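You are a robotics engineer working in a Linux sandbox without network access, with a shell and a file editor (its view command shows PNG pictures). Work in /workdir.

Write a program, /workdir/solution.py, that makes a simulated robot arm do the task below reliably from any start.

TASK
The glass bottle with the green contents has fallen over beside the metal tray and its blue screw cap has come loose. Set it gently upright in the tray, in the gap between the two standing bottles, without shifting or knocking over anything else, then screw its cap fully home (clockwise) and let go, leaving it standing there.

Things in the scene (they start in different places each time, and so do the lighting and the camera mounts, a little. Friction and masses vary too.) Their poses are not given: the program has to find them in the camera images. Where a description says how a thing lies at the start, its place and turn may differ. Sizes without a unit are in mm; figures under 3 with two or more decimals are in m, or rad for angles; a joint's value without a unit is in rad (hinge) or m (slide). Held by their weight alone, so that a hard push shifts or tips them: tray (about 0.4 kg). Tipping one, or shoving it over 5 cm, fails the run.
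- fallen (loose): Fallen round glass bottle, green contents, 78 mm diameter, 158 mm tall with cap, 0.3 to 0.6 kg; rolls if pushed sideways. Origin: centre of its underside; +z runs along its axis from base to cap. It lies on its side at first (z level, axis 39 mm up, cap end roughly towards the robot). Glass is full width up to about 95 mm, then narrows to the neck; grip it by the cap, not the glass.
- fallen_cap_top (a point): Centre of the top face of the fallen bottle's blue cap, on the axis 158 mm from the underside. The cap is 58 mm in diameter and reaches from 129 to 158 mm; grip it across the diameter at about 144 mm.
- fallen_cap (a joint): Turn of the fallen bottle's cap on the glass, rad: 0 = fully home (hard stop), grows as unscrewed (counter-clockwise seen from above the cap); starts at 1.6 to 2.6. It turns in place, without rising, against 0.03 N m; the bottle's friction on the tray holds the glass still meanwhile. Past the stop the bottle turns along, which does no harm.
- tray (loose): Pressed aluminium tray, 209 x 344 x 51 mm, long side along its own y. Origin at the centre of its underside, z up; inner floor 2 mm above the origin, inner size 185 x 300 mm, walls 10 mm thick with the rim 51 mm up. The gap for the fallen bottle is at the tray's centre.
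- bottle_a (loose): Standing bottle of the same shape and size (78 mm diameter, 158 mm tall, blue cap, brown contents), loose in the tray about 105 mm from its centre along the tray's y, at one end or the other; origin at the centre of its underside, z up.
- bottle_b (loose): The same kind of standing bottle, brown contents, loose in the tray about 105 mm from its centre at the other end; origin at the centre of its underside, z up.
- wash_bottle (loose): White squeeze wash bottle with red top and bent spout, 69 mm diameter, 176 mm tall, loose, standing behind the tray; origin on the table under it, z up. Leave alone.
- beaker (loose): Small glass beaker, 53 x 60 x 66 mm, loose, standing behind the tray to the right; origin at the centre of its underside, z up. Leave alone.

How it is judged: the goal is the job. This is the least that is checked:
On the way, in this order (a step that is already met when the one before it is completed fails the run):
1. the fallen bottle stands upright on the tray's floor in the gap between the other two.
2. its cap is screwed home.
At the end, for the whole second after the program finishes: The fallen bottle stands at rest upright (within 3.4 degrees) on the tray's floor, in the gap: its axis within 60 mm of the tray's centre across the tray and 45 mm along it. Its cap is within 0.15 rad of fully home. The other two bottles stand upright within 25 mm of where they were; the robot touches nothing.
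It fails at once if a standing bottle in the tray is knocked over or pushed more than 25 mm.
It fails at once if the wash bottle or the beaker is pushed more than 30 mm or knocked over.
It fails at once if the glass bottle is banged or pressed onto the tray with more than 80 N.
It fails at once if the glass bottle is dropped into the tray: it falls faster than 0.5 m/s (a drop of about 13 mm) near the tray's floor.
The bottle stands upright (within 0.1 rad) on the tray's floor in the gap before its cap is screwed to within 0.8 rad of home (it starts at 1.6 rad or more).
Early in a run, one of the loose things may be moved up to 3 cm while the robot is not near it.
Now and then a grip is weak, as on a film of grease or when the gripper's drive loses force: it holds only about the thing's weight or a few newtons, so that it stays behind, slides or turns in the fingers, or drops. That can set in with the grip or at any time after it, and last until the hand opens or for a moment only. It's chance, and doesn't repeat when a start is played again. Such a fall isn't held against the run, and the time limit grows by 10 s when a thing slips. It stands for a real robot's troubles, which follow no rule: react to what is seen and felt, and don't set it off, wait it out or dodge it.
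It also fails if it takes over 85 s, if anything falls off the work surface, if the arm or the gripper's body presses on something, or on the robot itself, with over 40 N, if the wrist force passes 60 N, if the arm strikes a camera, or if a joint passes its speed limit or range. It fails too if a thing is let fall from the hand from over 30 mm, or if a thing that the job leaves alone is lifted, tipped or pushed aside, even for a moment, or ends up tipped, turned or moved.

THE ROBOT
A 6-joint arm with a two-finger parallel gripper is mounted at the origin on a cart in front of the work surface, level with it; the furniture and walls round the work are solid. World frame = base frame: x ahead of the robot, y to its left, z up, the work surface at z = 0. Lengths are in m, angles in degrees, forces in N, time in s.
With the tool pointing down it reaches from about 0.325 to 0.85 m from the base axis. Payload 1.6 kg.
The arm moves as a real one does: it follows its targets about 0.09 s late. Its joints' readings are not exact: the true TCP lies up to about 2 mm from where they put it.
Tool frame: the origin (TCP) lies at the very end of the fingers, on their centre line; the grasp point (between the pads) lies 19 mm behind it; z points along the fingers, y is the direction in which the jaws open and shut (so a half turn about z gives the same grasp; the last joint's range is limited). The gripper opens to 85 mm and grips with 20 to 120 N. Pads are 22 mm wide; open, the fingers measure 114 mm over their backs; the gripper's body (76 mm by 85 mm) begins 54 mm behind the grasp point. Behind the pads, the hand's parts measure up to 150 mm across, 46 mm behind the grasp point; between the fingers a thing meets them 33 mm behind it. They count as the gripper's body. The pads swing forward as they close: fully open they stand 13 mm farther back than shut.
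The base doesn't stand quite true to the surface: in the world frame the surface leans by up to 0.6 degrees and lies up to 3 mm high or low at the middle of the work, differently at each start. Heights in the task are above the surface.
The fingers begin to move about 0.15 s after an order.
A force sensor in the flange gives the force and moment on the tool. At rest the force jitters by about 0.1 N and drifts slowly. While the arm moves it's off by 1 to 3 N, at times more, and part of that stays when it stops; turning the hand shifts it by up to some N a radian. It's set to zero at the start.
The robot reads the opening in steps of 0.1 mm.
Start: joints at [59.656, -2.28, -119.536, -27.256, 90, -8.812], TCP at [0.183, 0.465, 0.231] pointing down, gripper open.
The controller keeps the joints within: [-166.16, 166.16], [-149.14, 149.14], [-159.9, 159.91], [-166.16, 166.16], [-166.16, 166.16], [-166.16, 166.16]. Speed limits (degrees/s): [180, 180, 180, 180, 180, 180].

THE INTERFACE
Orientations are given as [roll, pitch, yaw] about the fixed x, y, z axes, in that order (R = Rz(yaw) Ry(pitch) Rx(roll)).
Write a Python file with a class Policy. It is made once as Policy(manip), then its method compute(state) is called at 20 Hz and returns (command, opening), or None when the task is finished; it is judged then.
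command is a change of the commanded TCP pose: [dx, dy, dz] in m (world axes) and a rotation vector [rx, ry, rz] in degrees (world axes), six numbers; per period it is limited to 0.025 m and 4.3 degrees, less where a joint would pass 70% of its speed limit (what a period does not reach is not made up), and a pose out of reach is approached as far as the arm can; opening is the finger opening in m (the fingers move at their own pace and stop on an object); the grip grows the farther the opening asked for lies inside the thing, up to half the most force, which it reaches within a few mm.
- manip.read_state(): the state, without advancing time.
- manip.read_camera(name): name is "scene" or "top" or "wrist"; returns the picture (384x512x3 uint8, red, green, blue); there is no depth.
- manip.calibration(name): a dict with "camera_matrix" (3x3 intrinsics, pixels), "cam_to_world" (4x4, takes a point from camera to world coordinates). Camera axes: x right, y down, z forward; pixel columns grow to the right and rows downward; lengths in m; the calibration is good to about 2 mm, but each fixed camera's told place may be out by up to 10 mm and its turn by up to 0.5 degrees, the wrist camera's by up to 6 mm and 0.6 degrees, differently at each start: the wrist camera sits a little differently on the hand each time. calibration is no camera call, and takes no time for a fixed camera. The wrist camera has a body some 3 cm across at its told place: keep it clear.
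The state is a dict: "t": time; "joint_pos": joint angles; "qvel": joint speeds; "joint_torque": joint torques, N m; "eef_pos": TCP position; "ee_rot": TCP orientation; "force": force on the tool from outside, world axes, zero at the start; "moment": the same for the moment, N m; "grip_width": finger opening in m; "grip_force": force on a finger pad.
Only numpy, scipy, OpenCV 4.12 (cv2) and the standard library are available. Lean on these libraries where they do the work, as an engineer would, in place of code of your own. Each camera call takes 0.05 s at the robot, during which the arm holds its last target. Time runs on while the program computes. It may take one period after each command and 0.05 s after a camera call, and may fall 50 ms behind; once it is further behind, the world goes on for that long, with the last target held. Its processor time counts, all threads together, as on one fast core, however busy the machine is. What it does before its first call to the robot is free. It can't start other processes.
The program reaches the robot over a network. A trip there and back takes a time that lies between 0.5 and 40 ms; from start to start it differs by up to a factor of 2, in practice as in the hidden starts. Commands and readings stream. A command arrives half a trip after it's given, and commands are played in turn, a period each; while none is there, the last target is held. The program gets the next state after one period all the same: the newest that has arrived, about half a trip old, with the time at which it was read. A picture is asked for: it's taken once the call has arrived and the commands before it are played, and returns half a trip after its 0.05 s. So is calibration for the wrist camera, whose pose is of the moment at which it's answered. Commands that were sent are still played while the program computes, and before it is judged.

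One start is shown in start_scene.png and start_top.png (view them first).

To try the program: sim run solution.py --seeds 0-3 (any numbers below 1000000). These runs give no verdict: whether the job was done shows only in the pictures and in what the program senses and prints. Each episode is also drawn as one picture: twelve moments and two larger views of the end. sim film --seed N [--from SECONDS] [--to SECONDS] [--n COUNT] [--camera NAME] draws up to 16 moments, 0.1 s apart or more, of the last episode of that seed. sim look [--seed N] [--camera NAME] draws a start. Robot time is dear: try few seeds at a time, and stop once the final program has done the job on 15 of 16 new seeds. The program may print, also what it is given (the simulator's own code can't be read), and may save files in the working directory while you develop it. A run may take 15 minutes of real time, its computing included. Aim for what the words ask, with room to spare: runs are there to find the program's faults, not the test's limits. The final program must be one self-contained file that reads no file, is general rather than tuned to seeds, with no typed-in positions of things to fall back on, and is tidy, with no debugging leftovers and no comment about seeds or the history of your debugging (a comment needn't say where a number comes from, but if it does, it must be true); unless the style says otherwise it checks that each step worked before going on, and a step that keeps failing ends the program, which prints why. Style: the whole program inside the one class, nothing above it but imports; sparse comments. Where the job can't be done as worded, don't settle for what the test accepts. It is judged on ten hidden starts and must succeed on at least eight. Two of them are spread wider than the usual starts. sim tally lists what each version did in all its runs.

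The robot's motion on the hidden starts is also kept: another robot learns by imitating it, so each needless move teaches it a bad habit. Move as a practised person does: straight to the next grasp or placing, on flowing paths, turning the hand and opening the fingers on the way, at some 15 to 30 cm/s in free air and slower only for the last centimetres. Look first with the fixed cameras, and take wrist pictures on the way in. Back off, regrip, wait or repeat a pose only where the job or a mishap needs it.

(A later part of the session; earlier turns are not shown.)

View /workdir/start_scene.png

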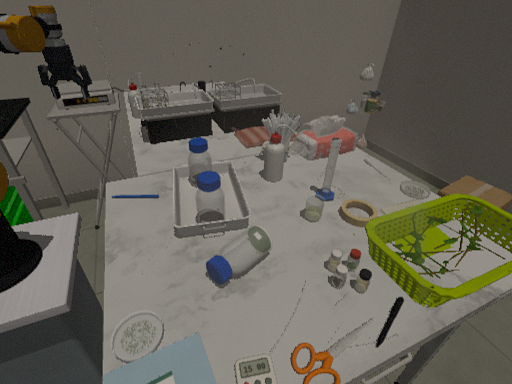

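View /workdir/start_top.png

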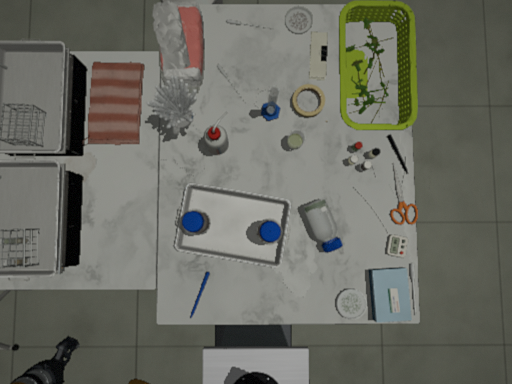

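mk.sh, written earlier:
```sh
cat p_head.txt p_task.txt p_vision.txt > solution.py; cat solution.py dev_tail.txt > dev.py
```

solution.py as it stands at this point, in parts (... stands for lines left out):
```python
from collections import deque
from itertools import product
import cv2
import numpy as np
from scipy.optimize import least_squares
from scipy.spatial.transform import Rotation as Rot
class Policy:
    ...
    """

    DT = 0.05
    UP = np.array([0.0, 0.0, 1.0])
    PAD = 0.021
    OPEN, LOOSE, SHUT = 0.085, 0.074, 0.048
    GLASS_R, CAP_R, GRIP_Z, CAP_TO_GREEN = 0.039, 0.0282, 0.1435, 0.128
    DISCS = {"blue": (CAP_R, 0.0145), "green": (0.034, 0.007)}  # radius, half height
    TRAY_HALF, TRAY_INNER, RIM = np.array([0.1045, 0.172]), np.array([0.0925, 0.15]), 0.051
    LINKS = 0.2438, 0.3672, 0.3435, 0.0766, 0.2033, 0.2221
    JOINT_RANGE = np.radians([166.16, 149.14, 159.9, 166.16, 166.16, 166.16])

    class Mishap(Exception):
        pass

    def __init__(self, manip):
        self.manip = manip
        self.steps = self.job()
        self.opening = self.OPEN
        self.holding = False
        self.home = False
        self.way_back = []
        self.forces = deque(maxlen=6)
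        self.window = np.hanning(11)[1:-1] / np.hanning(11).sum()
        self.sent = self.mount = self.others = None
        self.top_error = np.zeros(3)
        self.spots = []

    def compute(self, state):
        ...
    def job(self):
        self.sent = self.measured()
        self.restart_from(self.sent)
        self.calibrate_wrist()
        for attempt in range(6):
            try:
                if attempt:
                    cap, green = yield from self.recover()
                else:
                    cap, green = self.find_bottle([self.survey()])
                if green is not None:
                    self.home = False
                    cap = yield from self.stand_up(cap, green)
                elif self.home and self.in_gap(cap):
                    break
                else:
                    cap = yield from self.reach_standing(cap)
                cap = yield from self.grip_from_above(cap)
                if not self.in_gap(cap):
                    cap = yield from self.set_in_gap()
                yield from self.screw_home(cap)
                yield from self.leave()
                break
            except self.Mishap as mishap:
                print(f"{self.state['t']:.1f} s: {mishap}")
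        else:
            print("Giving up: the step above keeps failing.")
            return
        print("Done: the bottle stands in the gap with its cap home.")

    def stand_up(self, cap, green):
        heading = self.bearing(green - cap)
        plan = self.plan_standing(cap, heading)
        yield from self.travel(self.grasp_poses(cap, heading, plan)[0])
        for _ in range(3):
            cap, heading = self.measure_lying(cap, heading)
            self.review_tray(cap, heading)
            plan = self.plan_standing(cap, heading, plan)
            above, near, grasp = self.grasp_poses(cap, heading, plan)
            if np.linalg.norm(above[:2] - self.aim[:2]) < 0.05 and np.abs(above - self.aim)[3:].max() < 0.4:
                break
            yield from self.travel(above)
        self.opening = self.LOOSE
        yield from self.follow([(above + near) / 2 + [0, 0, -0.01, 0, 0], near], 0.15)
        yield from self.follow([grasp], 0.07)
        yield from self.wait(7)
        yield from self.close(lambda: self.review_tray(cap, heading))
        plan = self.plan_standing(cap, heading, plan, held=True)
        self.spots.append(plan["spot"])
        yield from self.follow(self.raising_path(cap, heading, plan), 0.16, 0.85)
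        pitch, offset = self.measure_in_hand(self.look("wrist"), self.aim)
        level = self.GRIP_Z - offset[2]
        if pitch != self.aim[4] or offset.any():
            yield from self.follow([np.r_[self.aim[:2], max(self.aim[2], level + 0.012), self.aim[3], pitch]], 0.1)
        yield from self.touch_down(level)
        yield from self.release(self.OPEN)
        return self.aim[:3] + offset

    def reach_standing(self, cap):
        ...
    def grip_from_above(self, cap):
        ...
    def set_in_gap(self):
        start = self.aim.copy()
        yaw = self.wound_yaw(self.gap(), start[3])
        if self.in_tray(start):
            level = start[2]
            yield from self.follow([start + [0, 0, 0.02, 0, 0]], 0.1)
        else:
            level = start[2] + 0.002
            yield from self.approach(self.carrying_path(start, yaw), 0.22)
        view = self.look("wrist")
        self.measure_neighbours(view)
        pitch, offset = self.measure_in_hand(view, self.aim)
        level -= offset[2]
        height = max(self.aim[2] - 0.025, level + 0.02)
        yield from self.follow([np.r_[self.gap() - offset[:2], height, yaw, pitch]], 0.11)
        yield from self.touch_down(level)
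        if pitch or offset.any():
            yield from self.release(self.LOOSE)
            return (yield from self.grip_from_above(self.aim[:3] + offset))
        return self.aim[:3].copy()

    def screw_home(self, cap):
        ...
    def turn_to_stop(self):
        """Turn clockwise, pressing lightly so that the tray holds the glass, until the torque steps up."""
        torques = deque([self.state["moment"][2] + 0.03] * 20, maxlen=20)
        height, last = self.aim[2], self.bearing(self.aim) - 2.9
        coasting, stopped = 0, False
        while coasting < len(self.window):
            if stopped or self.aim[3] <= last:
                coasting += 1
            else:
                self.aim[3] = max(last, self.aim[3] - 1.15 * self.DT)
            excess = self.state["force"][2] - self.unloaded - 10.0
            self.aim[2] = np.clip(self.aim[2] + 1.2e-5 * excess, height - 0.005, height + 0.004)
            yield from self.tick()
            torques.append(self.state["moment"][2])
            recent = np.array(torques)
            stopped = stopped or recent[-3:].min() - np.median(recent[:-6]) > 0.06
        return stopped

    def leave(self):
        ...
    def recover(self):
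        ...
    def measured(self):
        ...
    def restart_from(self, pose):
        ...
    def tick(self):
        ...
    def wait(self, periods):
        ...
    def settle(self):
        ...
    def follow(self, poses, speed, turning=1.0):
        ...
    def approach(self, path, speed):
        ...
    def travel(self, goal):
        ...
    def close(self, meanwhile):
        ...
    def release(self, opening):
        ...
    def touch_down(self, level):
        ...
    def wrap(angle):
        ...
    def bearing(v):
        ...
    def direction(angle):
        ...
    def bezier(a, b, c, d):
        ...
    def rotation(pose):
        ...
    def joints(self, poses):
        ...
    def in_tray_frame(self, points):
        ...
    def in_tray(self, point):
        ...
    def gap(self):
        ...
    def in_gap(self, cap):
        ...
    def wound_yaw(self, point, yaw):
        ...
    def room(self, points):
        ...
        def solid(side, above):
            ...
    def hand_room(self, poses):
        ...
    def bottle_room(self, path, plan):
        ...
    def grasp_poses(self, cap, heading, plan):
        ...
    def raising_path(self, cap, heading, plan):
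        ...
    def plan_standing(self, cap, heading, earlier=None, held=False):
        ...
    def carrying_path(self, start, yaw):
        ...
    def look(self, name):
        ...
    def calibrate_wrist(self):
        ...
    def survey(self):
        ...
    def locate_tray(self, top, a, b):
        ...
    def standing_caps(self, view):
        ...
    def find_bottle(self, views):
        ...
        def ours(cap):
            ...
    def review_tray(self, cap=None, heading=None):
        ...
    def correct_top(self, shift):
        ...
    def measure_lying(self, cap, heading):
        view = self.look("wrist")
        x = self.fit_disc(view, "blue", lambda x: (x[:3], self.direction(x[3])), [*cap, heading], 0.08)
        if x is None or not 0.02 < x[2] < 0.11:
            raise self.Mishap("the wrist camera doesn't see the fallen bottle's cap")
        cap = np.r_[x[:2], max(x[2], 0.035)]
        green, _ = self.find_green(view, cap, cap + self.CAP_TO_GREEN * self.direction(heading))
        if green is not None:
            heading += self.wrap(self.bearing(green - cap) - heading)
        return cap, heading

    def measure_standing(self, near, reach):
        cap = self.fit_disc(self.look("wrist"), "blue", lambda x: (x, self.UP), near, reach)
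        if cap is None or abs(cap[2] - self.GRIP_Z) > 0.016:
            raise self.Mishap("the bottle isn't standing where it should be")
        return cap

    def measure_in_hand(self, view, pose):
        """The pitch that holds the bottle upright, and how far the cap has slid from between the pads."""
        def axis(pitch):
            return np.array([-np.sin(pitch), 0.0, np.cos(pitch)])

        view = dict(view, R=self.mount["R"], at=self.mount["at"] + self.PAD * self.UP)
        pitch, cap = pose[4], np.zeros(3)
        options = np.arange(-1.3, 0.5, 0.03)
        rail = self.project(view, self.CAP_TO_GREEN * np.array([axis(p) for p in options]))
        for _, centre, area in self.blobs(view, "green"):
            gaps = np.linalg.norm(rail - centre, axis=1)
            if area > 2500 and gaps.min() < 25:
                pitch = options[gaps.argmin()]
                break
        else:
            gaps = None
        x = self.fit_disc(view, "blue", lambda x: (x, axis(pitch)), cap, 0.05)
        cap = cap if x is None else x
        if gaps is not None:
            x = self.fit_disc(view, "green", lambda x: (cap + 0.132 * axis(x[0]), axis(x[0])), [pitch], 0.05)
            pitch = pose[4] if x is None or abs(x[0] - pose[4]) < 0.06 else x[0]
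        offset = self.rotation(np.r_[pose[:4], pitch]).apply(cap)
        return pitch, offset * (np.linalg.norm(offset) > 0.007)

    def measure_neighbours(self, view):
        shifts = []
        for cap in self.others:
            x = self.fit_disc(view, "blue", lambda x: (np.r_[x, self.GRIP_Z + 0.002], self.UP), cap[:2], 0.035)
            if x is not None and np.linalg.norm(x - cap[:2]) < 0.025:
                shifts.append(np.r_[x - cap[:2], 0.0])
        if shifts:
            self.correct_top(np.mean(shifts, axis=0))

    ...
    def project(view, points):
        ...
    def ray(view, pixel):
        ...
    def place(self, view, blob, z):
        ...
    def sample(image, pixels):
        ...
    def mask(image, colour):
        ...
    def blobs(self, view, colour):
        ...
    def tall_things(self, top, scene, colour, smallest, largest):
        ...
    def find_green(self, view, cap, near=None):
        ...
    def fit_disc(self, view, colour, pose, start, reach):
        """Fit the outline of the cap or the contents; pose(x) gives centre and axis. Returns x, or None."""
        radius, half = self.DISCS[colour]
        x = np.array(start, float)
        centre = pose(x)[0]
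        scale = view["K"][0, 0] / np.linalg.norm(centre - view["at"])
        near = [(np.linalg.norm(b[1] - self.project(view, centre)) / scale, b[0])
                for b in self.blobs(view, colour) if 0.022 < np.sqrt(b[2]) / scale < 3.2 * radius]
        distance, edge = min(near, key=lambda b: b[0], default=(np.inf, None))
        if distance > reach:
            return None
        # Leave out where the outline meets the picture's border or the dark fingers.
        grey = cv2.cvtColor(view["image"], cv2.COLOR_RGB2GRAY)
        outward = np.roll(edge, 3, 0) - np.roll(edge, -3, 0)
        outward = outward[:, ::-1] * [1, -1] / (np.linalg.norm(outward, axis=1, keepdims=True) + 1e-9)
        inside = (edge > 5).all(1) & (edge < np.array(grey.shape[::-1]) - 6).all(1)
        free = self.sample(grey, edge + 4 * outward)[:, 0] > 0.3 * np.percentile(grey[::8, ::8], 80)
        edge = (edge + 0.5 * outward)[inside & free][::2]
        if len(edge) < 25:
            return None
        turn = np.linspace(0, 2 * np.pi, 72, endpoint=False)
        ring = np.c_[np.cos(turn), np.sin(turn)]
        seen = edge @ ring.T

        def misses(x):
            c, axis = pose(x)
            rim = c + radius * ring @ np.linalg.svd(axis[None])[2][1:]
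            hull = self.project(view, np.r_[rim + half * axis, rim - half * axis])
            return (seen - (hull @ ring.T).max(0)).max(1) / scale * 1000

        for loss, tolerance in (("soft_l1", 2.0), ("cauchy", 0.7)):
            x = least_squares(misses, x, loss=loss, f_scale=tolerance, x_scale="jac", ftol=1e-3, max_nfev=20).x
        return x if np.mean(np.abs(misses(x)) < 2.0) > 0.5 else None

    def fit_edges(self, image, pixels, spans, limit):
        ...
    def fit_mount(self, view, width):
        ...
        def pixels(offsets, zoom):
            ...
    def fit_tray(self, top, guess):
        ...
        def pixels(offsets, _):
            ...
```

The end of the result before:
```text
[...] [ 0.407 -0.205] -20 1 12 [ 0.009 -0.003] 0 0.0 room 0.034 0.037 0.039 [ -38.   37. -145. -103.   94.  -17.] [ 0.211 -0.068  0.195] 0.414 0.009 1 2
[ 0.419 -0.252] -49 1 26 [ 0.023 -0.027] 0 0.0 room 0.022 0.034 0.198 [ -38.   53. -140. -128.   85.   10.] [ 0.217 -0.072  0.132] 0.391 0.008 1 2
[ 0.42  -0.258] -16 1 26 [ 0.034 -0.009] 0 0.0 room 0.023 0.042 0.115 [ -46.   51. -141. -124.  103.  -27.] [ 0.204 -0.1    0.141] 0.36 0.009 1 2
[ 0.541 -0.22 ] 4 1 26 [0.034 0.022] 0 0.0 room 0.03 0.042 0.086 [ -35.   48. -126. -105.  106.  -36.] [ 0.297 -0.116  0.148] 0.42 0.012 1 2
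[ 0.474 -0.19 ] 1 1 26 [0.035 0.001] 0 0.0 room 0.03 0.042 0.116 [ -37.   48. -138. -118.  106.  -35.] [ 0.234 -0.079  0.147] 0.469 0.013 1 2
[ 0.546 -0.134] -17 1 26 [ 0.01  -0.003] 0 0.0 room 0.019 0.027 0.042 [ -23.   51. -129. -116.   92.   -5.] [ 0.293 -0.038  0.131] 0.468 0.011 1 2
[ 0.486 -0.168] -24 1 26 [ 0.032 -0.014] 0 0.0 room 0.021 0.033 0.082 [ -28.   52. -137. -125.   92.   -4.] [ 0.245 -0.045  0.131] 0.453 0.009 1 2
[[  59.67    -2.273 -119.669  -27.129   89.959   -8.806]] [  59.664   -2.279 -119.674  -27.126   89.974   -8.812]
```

```bash
cd /workdir; python3 - <<'E'
s=open('solution.py').read()
s=s.replace('''            else:
                self.aim[3] = max(last, self.aim[3] - 1.15 * self.DT)
''','''            else:
                self.aim[3] -= step
                self.turned += step
''')
s=s.replace("height, last = self.aim[2], self.bearing(self.aim) - 2.9","height, last, step = self.aim[2], self.bearing(self.aim) - 2.82, 1.15 * self.DT")
s=s.replace("stopped = stopped or recent[-3:].min() - np.median(recent[:-6]) > 0.06","stopped = stopped or (self.turned > 1.6 and recent[-3:].min() - np.median(recent[:-6]) > 0.06)")
s=s.replace("        self.home = False\n        self.way_back","        self.home = False\n        self.turned = 0.0\n        self.way_back")
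open('solution.py','w').write(s)
s=open('dev_tail.txt').read()
s=s.replace("print('tag',s.tag); VERB and print(s.text)","print('tag',s.tag); print(''.join(l+'\\n' for l in s.text.split('\\n') if VERB or any(k in l for k in ('measure_ly','in_hand','nofit','turn_to','recover'))))")
s=s.replace("VERB=True","VERB=False")
open('dev_tail.txt','w').write(s)
E
sh mk.sh; sim run dev.py --seeds 1-4
```

```text
seed 1: ran (21.27 s, 0.07 s of it while the program computed)
  peaks (forces smoothed over 0.04 s; joint_speed as a share of its limit): {'wrist_N': 20.34, 'joint_speed': 0.53}
  printed:
    Done: the bottle stands in the gap with its cap home.
    tag 577493
    3.48   measure_lying (array([ 0.5196, -0.1829,  0.0487]), np.float64(-0.24921711501185045)) err [0. 0.] cpu 0.016
    7.73   measure_in_hand (np.float64(-1.117010721276371), array([-0.0061, -0.0021,  0.0033])) err [ 0.0061 -0.0152] cpu 0.015
    13.28    nofit blue
    13.28   measure_in_hand (np.float64(0.0), array([-0.,  0., -0.])) err [ 0.0072 -0.0096] cpu 0.012
    15.72 turn_to_stop [0.6193 0.0614 0.1406 0.2401 0.    ]
seed 2: ran (22.18 s, 0.07 s of it while the program computed)
  peaks (forces smoothed over 0.04 s; joint_speed as a share of its limit): {'wrist_N': 18.41, 'joint_speed': 0.4}
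  printed:
    Done: the bottle stands in the gap with its cap home.
    tag 188267
    3.86   measure_lying (array([ 0.4309, -0.244 ,  0.0414]), np.float64(0.5515129853925973)) err [0. 0.] cpu 0.020
    7.99   measure_in_hand (np.float64(-0.9773843811168245), array([-0.0082, -0.0051,  0.0005])) err [-0.0075 -0.0008] cpu 0.023
    14.32    nofit blue
    14.32   measure_in_hand (np.float64(0.0), array([-0.,  0., -0.])) err [-0.0053 -0.0002] cpu 0.012
    16.52 turn_to_stop [0.5513 0.1122 0.1405 0.5515 0.    ]
seed 3: ran (22.39 s, 0.08 s of it while the program computed)
  peaks (forces smoothed over 0.04 s; joint_speed as a share of its limit): {'wrist_N': 14.36, 'joint_speed': 0.51}
  printed:
    Done: the bottle stands in the gap with its cap home.
    tag 540006
    3.75   measure_lying (array([ 0.5474, -0.235 ,  0.0384]), np.float64(-0.6600077220569589)) err [0. 0.] cpu 0.020
    8.06   measure_in_hand (np.float64(-1.117010721276371), array([-0.0078,  0.0189,  0.0007])) err [-0.004   0.0063] cpu 0.013
    14.36   measure_in_hand (np.float64(0.0), array([ 0.,  0., -0.])) err [-0.0005  0.0073] cpu 0.012
    16.64 turn_to_stop [0.565  0.0311 0.1372 0.2035 0.    ]
seed 4: ran (21.89 s, 0.07 s of it while the program computed)
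  peaks (forces smoothed over 0.04 s; joint_speed as a share of its limit): {'wrist_N': 25.53, 'joint_speed': 0.42}
  printed:
    Done: the bottle stands in the gap with its cap home.
    tag 549822
    3.78   measure_lying (array([ 0.4212, -0.2705,  0.0473]), np.float64(0.40190043498111394)) err [0. 0.] cpu 0.027
    7.83   measure_in_hand (np.float64(-0.9773843811168245), array([-0.0165, -0.0053,  0.0001])) err [ 0.0091 -0.0031] cpu 0.026
    13.57   measure_in_hand (np.float64(0.0), array([-0.,  0., -0.])) err [ 0.0074 -0.0038] cpu 0.012
    16.05 turn_to_stop [0.5761 0.0383 0.1431 0.4019 0.    ]
seed 1 drawn, picture: /workdir/pics/film_22_1.png
seed 2 drawn, picture: /workdir/pics/film_22_2.png
seed 3 drawn, picture: /workdir/pics/film_22_3.png
seed 4 drawn, picture: /workdir/pics/film_22_4.png
4 run
```

```bash
cd /workdir; cat > showm.py <<'E'
import pickle,sys,cv2,numpy as np
from solution import Policy
P=Policy.__new__(Policy)
rows=[]
for tag in sys.argv[1:]:
  log,pics,text=pickle.load(open('d/r%s.pkl'%tag,'rb'))
  ims=[]
  for v in [p for p in pics[3:] if p['name']=='wrist']:
    im=np.clip(v['image'][:,:,::-1]*1.3,0,255).astype('u1').copy()
    for w,col,c,ax in v['fits']:
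        u=np.cross(ax,[.6,.5,.62]);u/=np.linalg.norm(u);t=np.linspace(0,6.283,60)[:,None]
        for s in(1,-1): cv2.polylines(im,[np.round(P.project(w,c+s*P.DISCS[col][1]*ax+P.DISCS[col][0]*(np.cos(t)*u+np.sin(t)*np.cross(ax,u)))).astype('i4')],True,(0,255,255))
    cv2.putText(im,'%s %.1f %s'%(tag,v['t'],v['phase']),(5,20),0,.7,(0,0,255),2);ims.append(cv2.resize(im,(400,300),interpolation=cv2.INTER_AREA))
  while len(ims)%5: ims.append(ims[0]*0)
  rows+=[np.hstack(ims[i:i+5]) for i in range(0,len(ims),5)]
cv2.imwrite('a.png',np.vstack(rows))
E
python3 showm.py 577493 188267 540006 549822; python3 -c "
import pickle
print(pickle.load(open('d/r540006.pkl','rb'))[2])"
```

View /workdir/a.png

```text
0.00   fit_mount (array([ 0.0003, -0.0014,  0.0033]), np.float32(0.6036215)) err [0. 0.] cpu 0.033
0.00   find_bottle (array([ 0.5282, -0.236 ,  0.039 ]), array([ 0.629 , -0.3138,  0.039 ])) err [0. 0.] cpu 0.004
0.00 stand_up [ 0.1834  0.4637  0.2506  1.1938 -0.0047]
0.00   plan_standing {'side': 1, 'tilt': np.float64(0.4537856055185257), 'spot': array([ 0.5559, -0.2574]), 'turn': -0.4, 'lift': np.float64(0.0)} err [0. 0.] cpu 0.012
3.75   measure_lying (array([ 0.5474, -0.235 ,  0.0384]), np.float64(-0.6600077220569589)) err [0. 0.] cpu 0.020
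3.75   review_tray None err [-0.0042  0.0061] cpu 0.015
3.75   plan_standing {'side': 1, 'tilt': np.float64(0.4537856055185257), 'spot': array([ 0.5553, -0.2411]), 'turn': -0.4, 'lift': np.float64(0.0)} err [-0.0042  0.0061] cpu 0.020
5.47 close [ 0.5474 -0.235   0.0384 -0.66    0.4538]
5.62   review_tray None err [-0.004   0.0063] cpu 0.012
5.91   plan_standing {'side': 1, 'tilt': np.float64(0.4537856055185257), 'spot': array([ 0.5553, -0.2411]), 'turn': -0.4, 'lift': np.float64(0.0)} err [-0.004   0.0063] cpu 0.019
8.06   measure_in_hand (np.float64(-1.117010721276371), array([-0.0078,  0.0189,  0.0007])) err [-0.004   0.0063] cpu 0.013
8.19 touch_down [ 0.5553 -0.2411  0.1555 -1.06   -1.117 ]
9.64 release [ 0.5553 -0.2411  0.1372 -1.06   -1.117 ]
9.94 grip_from_above [ 0.5553 -0.2411  0.1372 -1.06   -1.117 ]
11.24   measure_standing [ 0.5512 -0.2353  0.1354] err [-0.004   0.0063] cpu 0.013
11.78 close [ 0.5512 -0.2353  0.1354 -1.06    0.    ]
11.93   review_tray None err [-0.004   0.0063] cpu 0.003
12.31 set_in_gap [ 0.5512 -0.2353  0.1354 -1.06    0.    ]
14.36   measure_neighbours None err [-0.0005  0.0073] cpu 0.012
14.36   measure_in_hand (np.float64(0.0), array([ 0.,  0., -0.])) err [-0.0005  0.0073] cpu 0.012
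14.94 touch_down [0.565  0.0311 0.1854 0.2035 0.    ]
16.64 screw_home [0.565  0.0311 0.1372 0.2035 0.    ]
16.64 turn_to_stop [0.565  0.0311 0.1372 0.2035 0.    ]
19.69 release [ 0.565   0.0311  0.1365 -2.7865  0.    ]
19.99 leave [ 0.565   0.0311  0.1365 -2.7865  0.    ]
20.99   measure_standing [0.5655 0.0321 0.1386] err [-0.0005  0.0073] cpu 0.014
```

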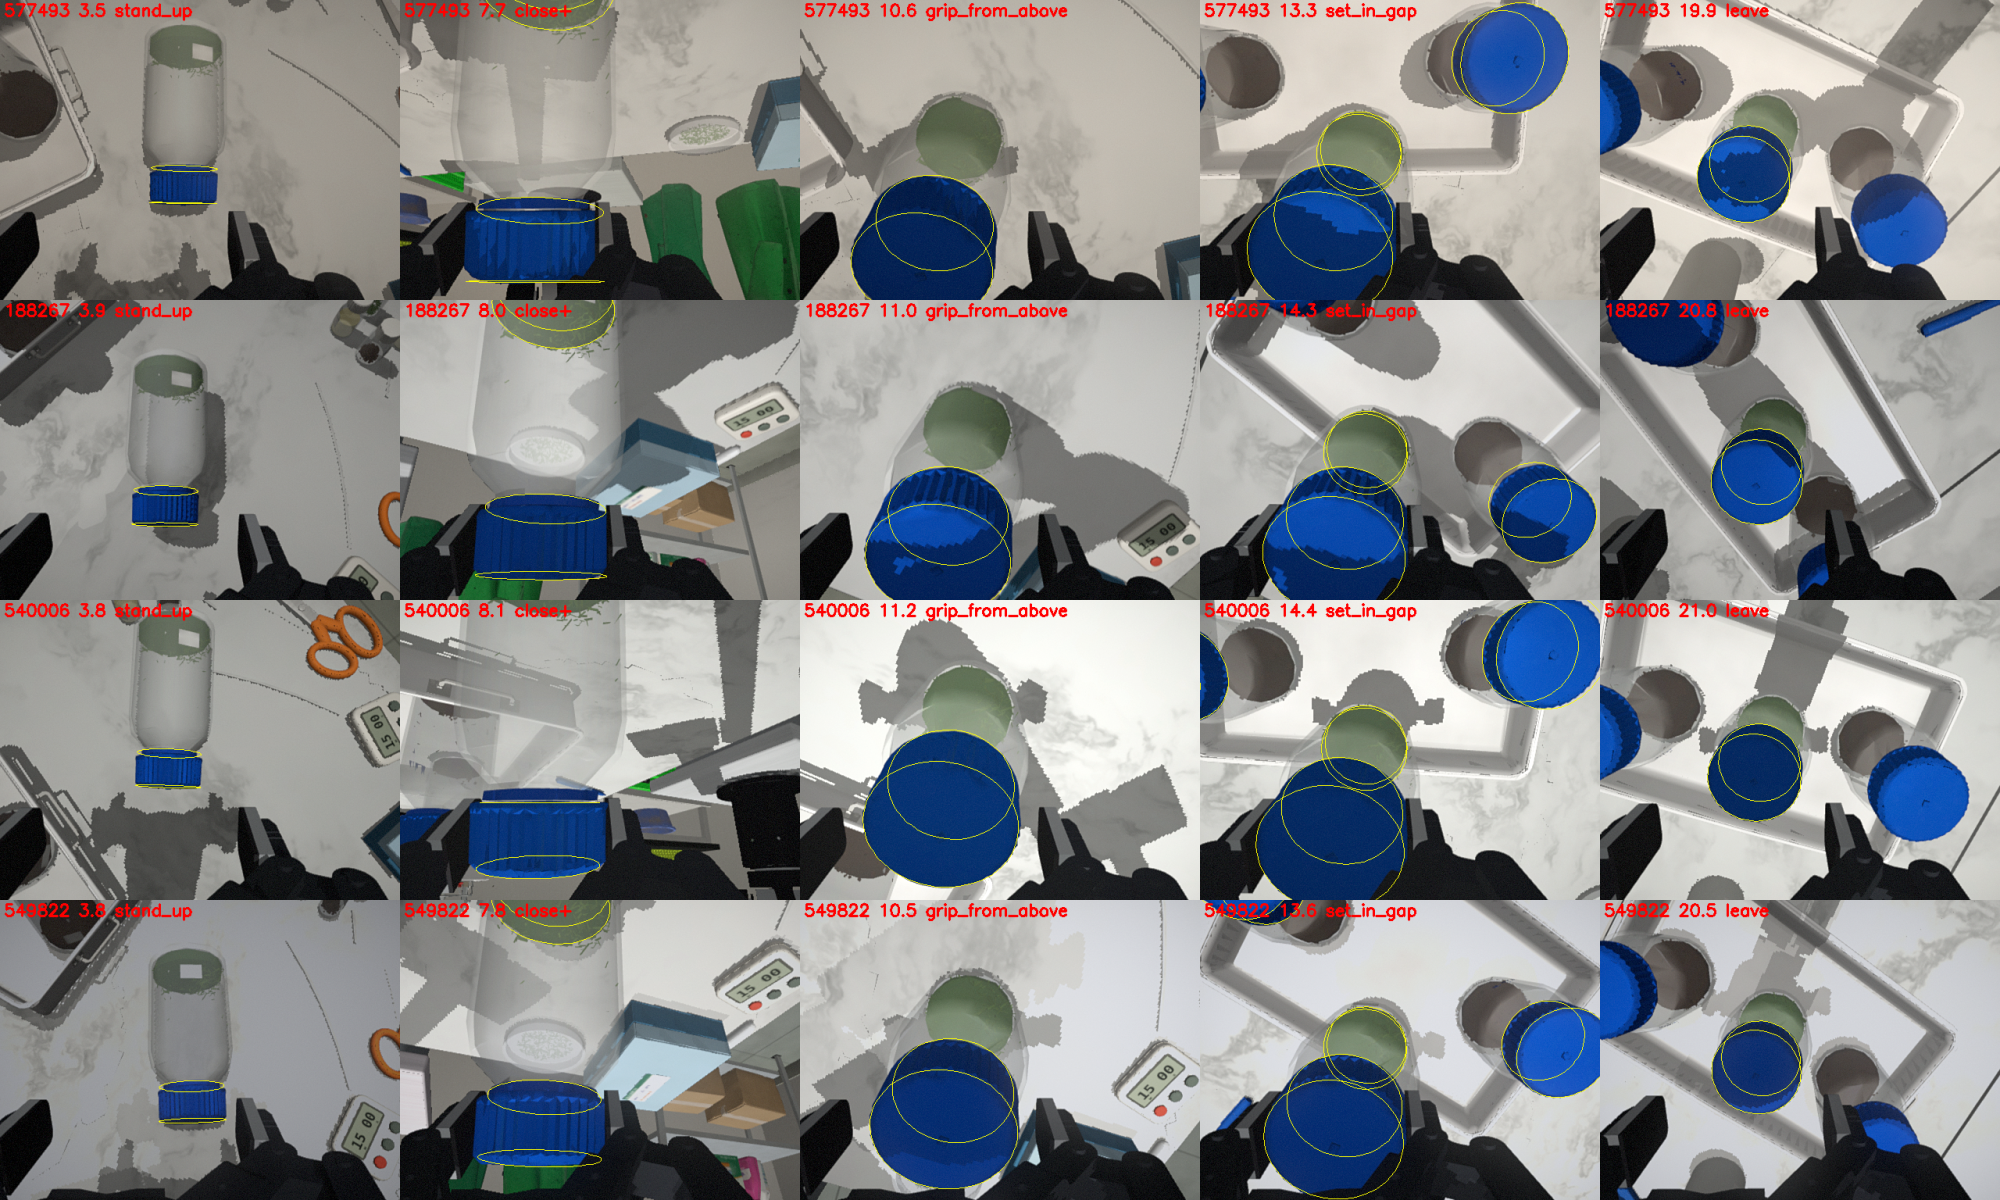

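```bash
cd /workdir; python3 - <<'E'
s=open('solution.py').read()
s=s.replace('''    DISCS = {"blue": (CAP_R, 0.0145), "green": (0.034, 0.007)}  # radius, half height
''','''    # The cap and the contents as rings: height from the centre towards the bottle's foot, radius.
    PROFILES = {"blue": [(-0.0145, 0.026), (-0.012, 0.0282), (0.0095, 0.0286), (0.0145, 0.0245)],
                "green": [(-0.007, 0.034), (0.007, 0.034)]}
''')
s=s.replace("        radius, half = self.DISCS[colour]\n","")
s=s.replace("< 3.2 * radius]","< 0.1]")
s=s.replace('''            rim = c + radius * ring @ np.linalg.svd(axis[None])[2][1:]
            hull = self.project(view, np.r_[rim + half * axis, rim - half * axis])
''','''            rim = ring @ np.linalg.svd(axis[None])[2][1:]
            hull = self.project(view, np.vstack([c + h * axis + r * rim for h, r in self.PROFILES[colour]]))
''')
s=s.replace("lambda x: (x, self.UP)","lambda x: (x, -self.UP)").replace("0.002], self.UP)","0.002], -self.UP)")
s=s.replace("pose(x) gives centre and axis.","pose(x) gives centre and axis to the foot.").replace("Returns x, or None.\"\"\"","Returns x or None.\"\"\"")
open('solution.py','w').write(s)
for f in('show.py','showm.py'):
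    s=open(f).read()
    s=s.replace("for s in(1,-1): cv2","for h,r in P.PROFILES[col][1:3]+P.PROFILES[col][:1]: cv2").replace("s*P.DISCS[col][1]*ax+P.DISCS[col][0]*","h*ax+r*")
    open(f,'w').write(s)
E
cat > an.py <<'E'
import pickle,sys,cv2,numpy as np
from solution import Policy
np.set_printoptions(precision=4,suppress=True,linewidth=200)
P=Policy.__new__(Policy)
for tag in '577493 188267 540006 549822'.split():
  log,pics,text=pickle.load(open('d/r%s.pkl'%tag,'rb'))
  W=[dict(p,blobs={}) for p in pics[3:] if p['name']=='wrist']
  print(tag)
  for k,v in enumerate(W):
    w,col,c,ax=[f for f in v['fits'] if f[1]=='blue'][-1]; w=dict(w,image=v['image'],blobs={})
    if k==0:
        print('  lying',P.fit_disc(w,'blue',lambda x:(x[:3],P.direction(x[3])),[*c,P.bearing(ax)],.05),P.fit_disc(w,'blue',lambda x:(np.r_[x[:2],.039],P.direction(x[2])),[*c[:2],P.bearing(ax)],.05))
    elif k in(1,3): print('  hand',P.fit_disc(w,'blue',lambda x:(x,ax),[0,0,0],.05),P.fit_disc(w,'blue',lambda x:(x[0]*ax,ax),[0],.05))
    else: print('  stand',c,P.fit_disc(w,'blue',lambda x:(x,-P.UP),c,.05))
  F=np.array([l['force'] for l in log]);d=np.linalg.norm(F[4:]-F[:-4],axis=1)
  print('  ',[(round(log[i+4]['t'],2),log[i+4]['phase'],float(round(d[i]))) for i in range(1,len(d)-1) if d[i]>9 and d[i]>=d[i-1] and d[i]>d[i+1]])
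  print('  contact z',[l['meas'][2].round(4) for l,m in zip(log[1:],log) if m['phase']=='touch_down' and l['phase']!='touch_down'])
E
python3 an.py; python3 show.py 549822
```

View /workdir/b.png

```text
577493
  lying [ 0.5198 -0.1827  0.048  -0.2745] [ 0.5196 -0.1823 -0.2762]
  hand [-0.0029  0.0029  0.0004] [-0.0023]
  stand [ 0.543  -0.1893  0.1409] [ 0.546  -0.1909  0.1439]
  hand [ 0.0025  0.001  -0.0037] [0.0034]
  stand [0.6214 0.0588 0.1425] [0.62   0.0585 0.147 ]
   [(9.02, 'release', 14.0), (9.27, 'grip_from_above', 10.0), (15.87, 'turn_to_stop', 12.0), (17.97, 'turn_to_stop', 12.0), (18.87, 'leave', 12.0)]
  contact z [np.float64(0.1433), np.float64(0.1431)]
188267
  lying [ 0.431  -0.244   0.0436  0.5523] [ 0.4311 -0.2434  0.5469]
  hand [-0.0024  0.0007  0.0031] [-0.0003]
  stand [ 0.4542 -0.2301  0.1373] [ 0.4572 -0.2289  0.1406]
  hand [ 0.0026  0.0008 -0.0036] [0.0035]
  stand [0.5516 0.1118 0.1432] [0.5503 0.1112 0.1478]
   [(6.39, 'close+', 10.0), (9.68, 'release', 16.0), (9.88, 'grip_from_above', 13.0), (12.17, 'set_in_gap', 13.0), (16.67, 'turn_to_stop', 15.0), (19.82, 'leave', 13.0)]
  contact z [np.float64(0.1403), np.float64(0.1431)]
540006
  lying [ 0.5473 -0.2351  0.0409 -0.6654] [ 0.5475 -0.2351 -0.6633]
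  hand [-0.0078 -0.0025  0.0148] [0.0033]
  stand [ 0.5512 -0.2353  0.1354] [ 0.5517 -0.2375  0.1393]
  hand [ 0.0032  0.0008 -0.003 ] [0.0059]
  stand [0.5655 0.0321 0.1386] [0.5643 0.0321 0.143 ]
   [(6.31, 'close+', 9.0), (9.79, 'release', 14.0), (9.99, 'grip_from_above', 11.0), (12.61, 'set_in_gap', 10.0), (16.79, 'turn_to_stop', 13.0), (17.14, 'turn_to_stop', 10.0), (19.99, 'leave', 13.0)]
  contact z [np.float64(0.1406), np.float64(0.1408)]
549822
  lying [ 0.4213 -0.2706  0.0495  0.3844] [ 0.4219 -0.2704  0.3979]
  hand [-0.0054 -0.0003  0.0076] [-0.0024]
  stand [ 0.4488 -0.261   0.1441] [ 0.4512 -0.2606  0.1481]
  hand [ 0.0016  0.0007 -0.0028] [0.0018]
  stand [0.5785 0.0392 0.1454] [0.5774 0.0391 0.1497]
   [(6.13, 'close+', 10.0), (9.16, 'release', 11.0), (11.77, 'set_in_gap', 11.0), (16.15, 'turn_to_stop', 16.0), (18.7, 'turn_to_stop', 12.0), (18.8, 'turn_to_stop', 11.0), (19.4, 'release', 11.0), (19.55, 'leave', 10.0)]
  contact z [np.float64(0.1466), np.float64(0.1471)]
```

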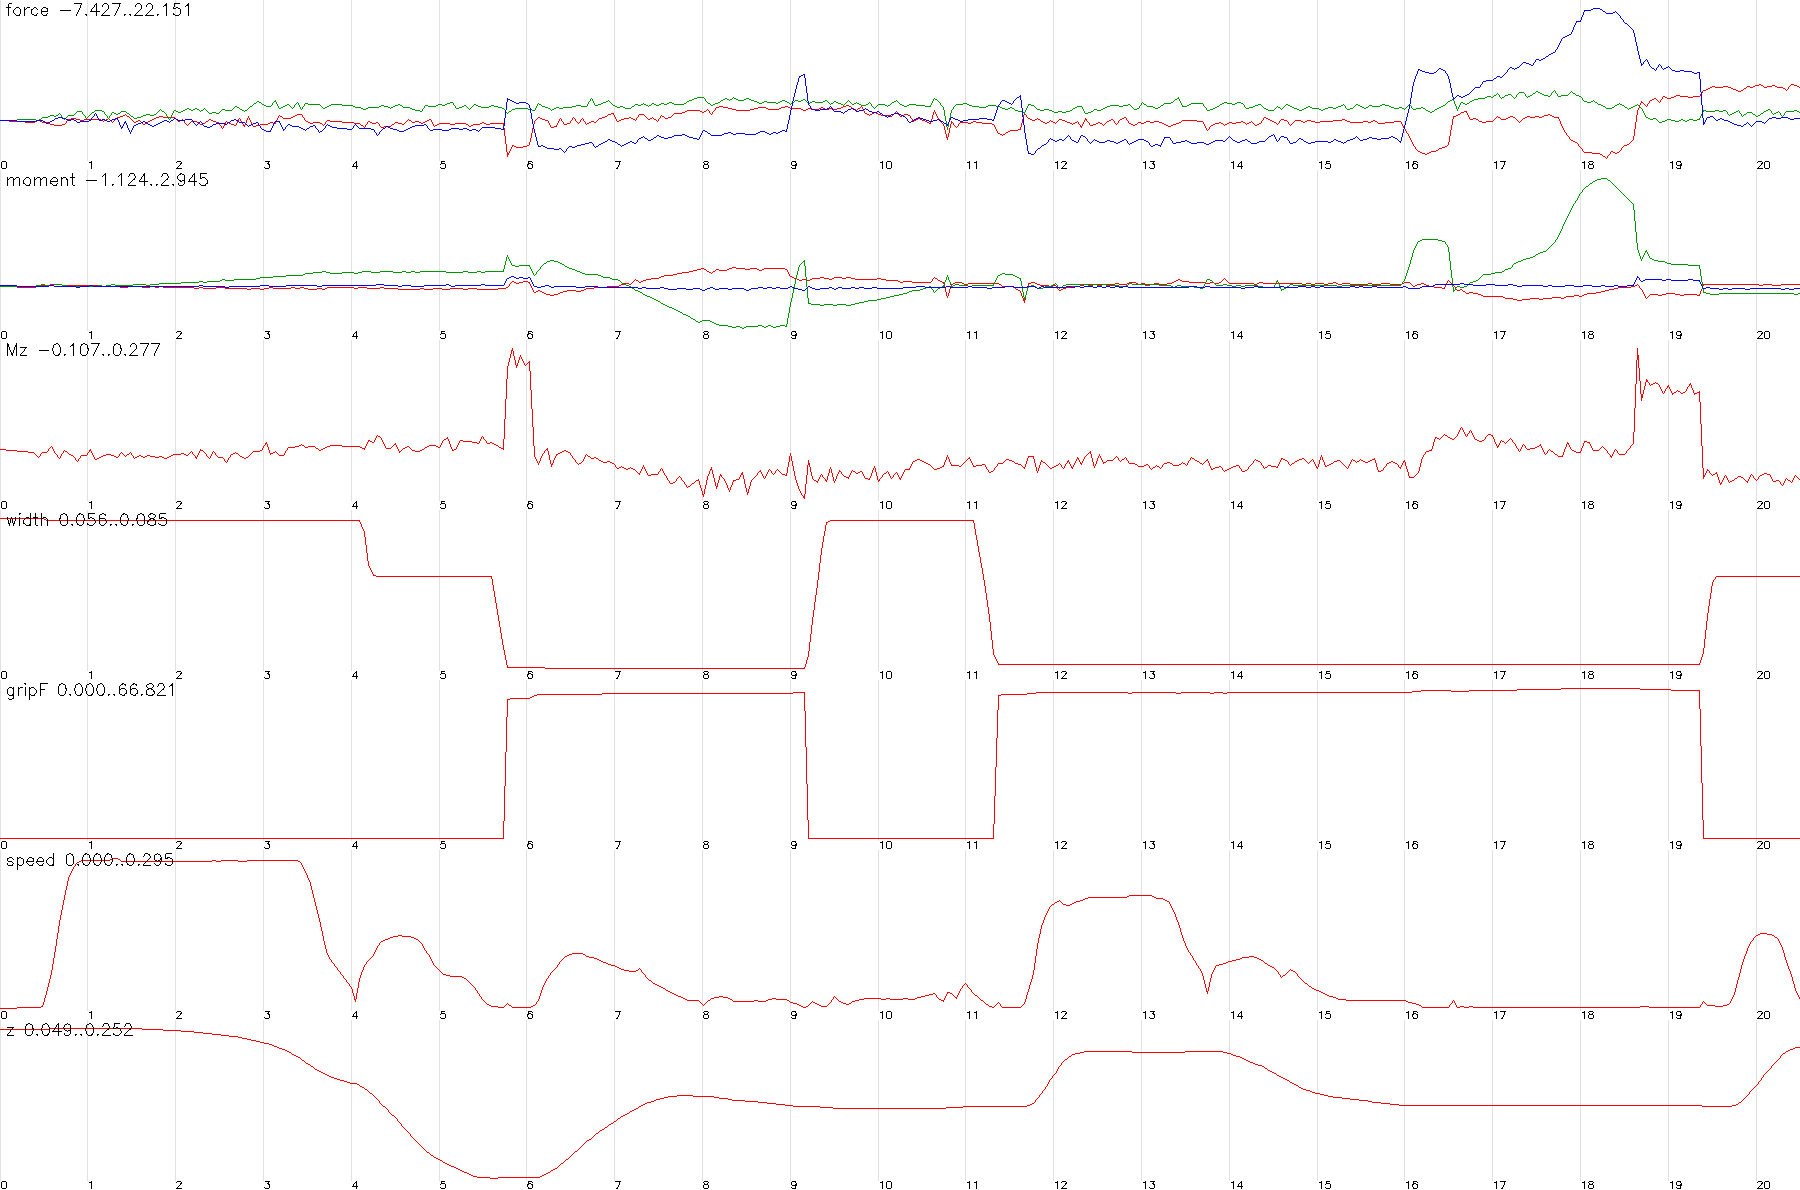

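```bash
cd /workdir; python3 - <<'E'
s=open('solution.py').read()
a=s.index('        if x is None or not 0.02 < x[2] < 0.11:');b=s.index('        green, _ = self.find_green(view, cap, cap + self.CAP_TO_GREEN')
s=s[:a]+'''        if x is None or not 0.02 < x[2] < 0.11:
            raise self.Mishap("the wrist camera doesn't see the fallen bottle's cap")
        cap = x[:3]
        if cap[2] < 0.058:
            # On the table its height is known better than its size tells.
            cap = view["at"] + (cap - view["at"]) * (self.GLASS_R - view["at"][2]) / (cap[2] - view["at"][2])
        if abs(x[3] - heading) < 0.5:
            heading = x[3]
'''+s[b:]
a=s.index('        pitch, cap = pose[4], np.zeros(3)');b=s.index('    def measure_neighbours')
s=s[:a]+'''        options = np.arange(-1.3, 0.5, 0.03)
        rail = self.project(view, self.CAP_TO_GREEN * np.array([axis(p) for p in options]))
        gaps = [np.linalg.norm(rail - centre, axis=1) for _, centre, area in self.blobs(view, "green") if area > 2500]
        seen = [options[g.argmin()] for g in gaps if g.min() < 25]
        pitch = seen[0] if seen else pose[4]
        x = self.fit_disc(view, "blue", lambda x: (x[0] * axis(pitch), axis(pitch)), [0.0], 0.05)
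        slid = 0.0 if x is None else x[0]
        if seen:
            x = self.fit_disc(view, "green", lambda x: ((slid + 0.132) * axis(x[0]), axis(x[0])), [pitch], 0.05)
            pitch = pose[4] if x is None or abs(x[0] - pose[4]) < 0.07 else x[0]
        return pitch, slid * (abs(slid) > 0.007)

'''+s[b:]
s=s.replace("and how far the cap has slid from between the pads","and how far it has slid down between the pads")
s=s.replace('''        pitch, offset = self.measure_in_hand(self.look("wrist"), self.aim)
        level = self.GRIP_Z - offset[2]
        if pitch != self.aim[4] or offset.any():
''','''        pitch, slid = self.measure_in_hand(self.look("wrist"), self.aim)
        level = self.GRIP_Z + slid
        if pitch != self.aim[4] or slid:
''')
s=s.replace("        return self.aim[:3] + offset\n","        return self.aim[:3] - slid * self.UP\n")
s=s.replace('''        pitch, offset = self.measure_in_hand(view, self.aim)
        level -= offset[2]
''','''        pitch, slid = self.measure_in_hand(view, self.aim)
        level += slid
''')
s=s.replace("self.gap() - offset[:2], height","self.gap(), height").replace("if pitch or offset.any():","if pitch or slid:").replace("self.grip_from_above(self.aim[:3] + offset)","self.grip_from_above(self.aim[:3] - slid * self.UP)")
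s=s.replace("self.unloaded - 10.0","self.unloaded - 8.0")
open('solution.py','w').write(s)
E
sh mk.sh; sim run dev.py --seeds 5-12 | grep -v drawn
```

```text
seed 5: ran (22.07 s, 0.06 s of it while the program computed)
  peaks (forces smoothed over 0.04 s; joint_speed as a share of its limit): {'wrist_N': 25.54, 'joint_speed': 0.51}
  printed:
    Done: the bottle stands in the gap with its cap home.
    tag 349013
    3.60   measure_lying (array([ 0.5035, -0.2133,  0.039 ]), np.float64(-0.4568135971850724)) err [0. 0.] cpu 0.010
    7.98   measure_in_hand (np.float64(-1.117010721276371), np.float64(0.0)) err [0.0028 0.0017] cpu 0.010
    14.31   measure_in_hand (np.float64(0.0), np.float64(-0.0)) err [ 0.0015 -0.0012] cpu 0.008
    16.51 turn_to_stop [0.6452 0.0677 0.1435 0.2588 0.    ]
seed 6: ran (29.62 s, 0.05 s of it while the program computed)
  peaks (forces smoothed over 0.04 s; joint_speed as a share of its limit): {'wrist_N': 21.86, 'joint_speed': 0.53}
  printed:
    3.3 s: the wrist camera doesn't see the fallen bottle's cap
    23.7 s: the cap's stop wasn't felt, gripping again
    Done: the bottle stands in the gap with its cap home.
    tag 913273
    3.33    nofit blue
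    3.33 recover [ 0.4859 -0.1453  0.162  -0.6617  0.4538]
    9.22   measure_lying (array([ 0.5276, -0.1529,  0.039 ]), np.float64(-0.6618712746083576)) err [0. 0.] cpu 0.013
    13.49    nofit blue
    13.49   measure_in_hand (np.float64(-1.117010721276371), 0.0) err [-0.0036  0.004 ] cpu 0.006
    19.08    nofit blue
    19.08   measure_in_hand (np.float64(0.0), np.float64(-0.0)) err [-0.0005  0.0045] cpu 0.004
    21.52 turn_to_stop [0.6533 0.0591 0.1454 0.2399 0.    ]
    25.96 turn_to_stop [0.6573 0.0603 0.1479 0.2402 0.    ]
seed 7: ran (27.1 s, 0.06 s of it while the program computed)
  peaks (forces smoothed over 0.04 s; joint_speed as a share of its limit): {'wrist_N': 30.04, 'joint_speed': 0.45}
  printed:
    19.9 s: the cap's stop wasn't felt, gripping again
    Done: the bottle stands in the gap with its cap home.
    tag 851674
    3.97   measure_lying (array([ 0.4473, -0.3149,  0.039 ]), np.float64(0.15424538837807183)) err [0. 0.] cpu 0.015
    8.07   measure_in_hand (np.float64(-0.9773843811168245), np.float64(0.0)) err [-0.0044 -0.0032] cpu 0.007
    14.41   measure_in_hand (np.float64(0.0), np.float64(-0.0)) err [-0.0021 -0.0007] cpu 0.008
    16.54 turn_to_stop [0.6433 0.0567 0.1452 0.2344 0.    ]
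    23.30 turn_to_stop [0.6488 0.0579 0.1476 0.2379 0.    ]
seed 8: ran (21.38 s, 0.07 s of it while the program computed)
  peaks (forces smoothed over 0.04 s; joint_speed as a share of its limit): {'wrist_N': 17.62, 'joint_speed': 0.51}
  printed:
    Done: the bottle stands in the gap with its cap home.
    tag 681060
    3.12   measure_lying (array([ 0.5122, -0.1028,  0.039 ]), np.float64(-0.5508810393282049)) err [0. 0.] cpu 0.014
    7.41   measure_in_hand (np.float64(-1.117010721276371), np.float64(0.0)) err [-0.003   0.0027] cpu 0.005
    13.56   measure_in_hand (np.float64(0.0), np.float64(0.0)) err [0.     0.0015] cpu 0.004
    16.04 turn_to_stop [0.5719 0.1843 0.1426 0.4652 0.    ]
seed 9: ran (26.14 s, 0.06 s of it while the program computed)
  peaks (forces smoothed over 0.04 s; joint_speed as a share of its limit): {'wrist_N': 15.45, 'joint_speed': 0.5}
  printed:
    19.2 s: the cap's stop wasn't felt, gripping again
    Done: the bottle stands in the gap with its cap home.
    tag 265510
    3.46   measure_lying (array([ 0.3957, -0.2147,  0.039 ]), np.float64(-0.34428604928868023)) err [0. 0.] cpu 0.020
    7.75   measure_in_hand (np.float64(-1.361356816555577), np.float64(-0.009712745933401802)) err [-0.0097 -0.0062] cpu 0.013
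    13.35    nofit blue
    13.35   measure_in_hand (np.float64(0.0), np.float64(0.0)) err [-0.0096 -0.0038] cpu 0.012
    15.88 turn_to_stop [ 0.6318 -0.0148  0.1433  0.123   0.    ]
    22.64 turn_to_stop [ 0.6395 -0.0138  0.1452  0.1266  0.    ]
seed 10: ran (27.3 s, 0.06 s of it while the program computed)
  peaks (forces smoothed over 0.04 s; joint_speed as a share of its limit): {'wrist_N': 22.72, 'joint_speed': 0.51}
  printed:
    20.3 s: the cap's stop wasn't felt, gripping again
    Done: the bottle stands in the gap with its cap home.
    tag 558467
    3.67   measure_lying (array([ 0.4282, -0.2744,  0.039 ]), np.float64(-0.8546794843195805)) err [0. 0.] cpu 0.016
    8.06   measure_in_hand (np.float64(-1.117010721276371), np.float64(-0.0)) err [ 0.0032 -0.0046] cpu 0.011
    14.65   measure_in_hand (np.float64(0.0), np.float64(0.0)) err [-0.0004 -0.0043] cpu 0.008
    16.98 turn_to_stop [0.5539 0.1138 0.1451 0.3508 0.    ]
    23.75 turn_to_stop [0.5606 0.113  0.1482 0.3526 0.    ]
seed 11: ran (27.07 s, 0.06 s of it while the program computed)
  peaks (forces smoothed over 0.04 s; joint_speed as a share of its limit): {'wrist_N': 24.01, 'joint_speed': 0.51}
  printed:
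    20.1 s: the cap's stop wasn't felt, gripping again
    Done: the bottle stands in the gap with its cap home.
    tag 670326
    3.71   measure_lying (array([ 0.4217, -0.2316,  0.039 ]), np.float64(-0.25617627178087826)) err [0. 0.] cpu 0.015
    8.05    nofit blue
    8.05   measure_in_hand (np.float64(-1.117010721276371), 0.0) err [ 0.0107 -0.0021] cpu 0.009
    14.29   measure_in_hand (np.float64(0.0), np.float64(0.0)) err [ 0.0128 -0.0001] cpu 0.008
    16.73 turn_to_stop [0.4926 0.0618 0.1403 0.2714 0.    ]
    23.43 turn_to_stop [0.4974 0.0645 0.1426 0.2749 0.    ]
seed 12: ran (22.43 s, 0.07 s of it while the program computed)
  peaks (forces smoothed over 0.04 s; joint_speed as a share of its limit): {'wrist_N': 19.98, 'joint_speed': 0.52}
  printed:
    Done: the bottle stands in the gap with its cap home.
    tag 661263
    3.74   measure_lying (array([ 0.5259, -0.217 ,  0.039 ]), np.float64(0.08284673870813694)) err [0. 0.] cpu 0.019
    7.89   measure_in_hand (np.float64(-1.117010721276371), np.float64(0.0)) err [-0.0006 -0.0076] cpu 0.006
    14.10   measure_in_hand (np.float64(0.0), np.float64(0.0)) err [-0.0011 -0.0079] cpu 0.008
    16.68 turn_to_stop [0.5284 0.0949 0.1426 0.3282 0.    ]
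8 run
```

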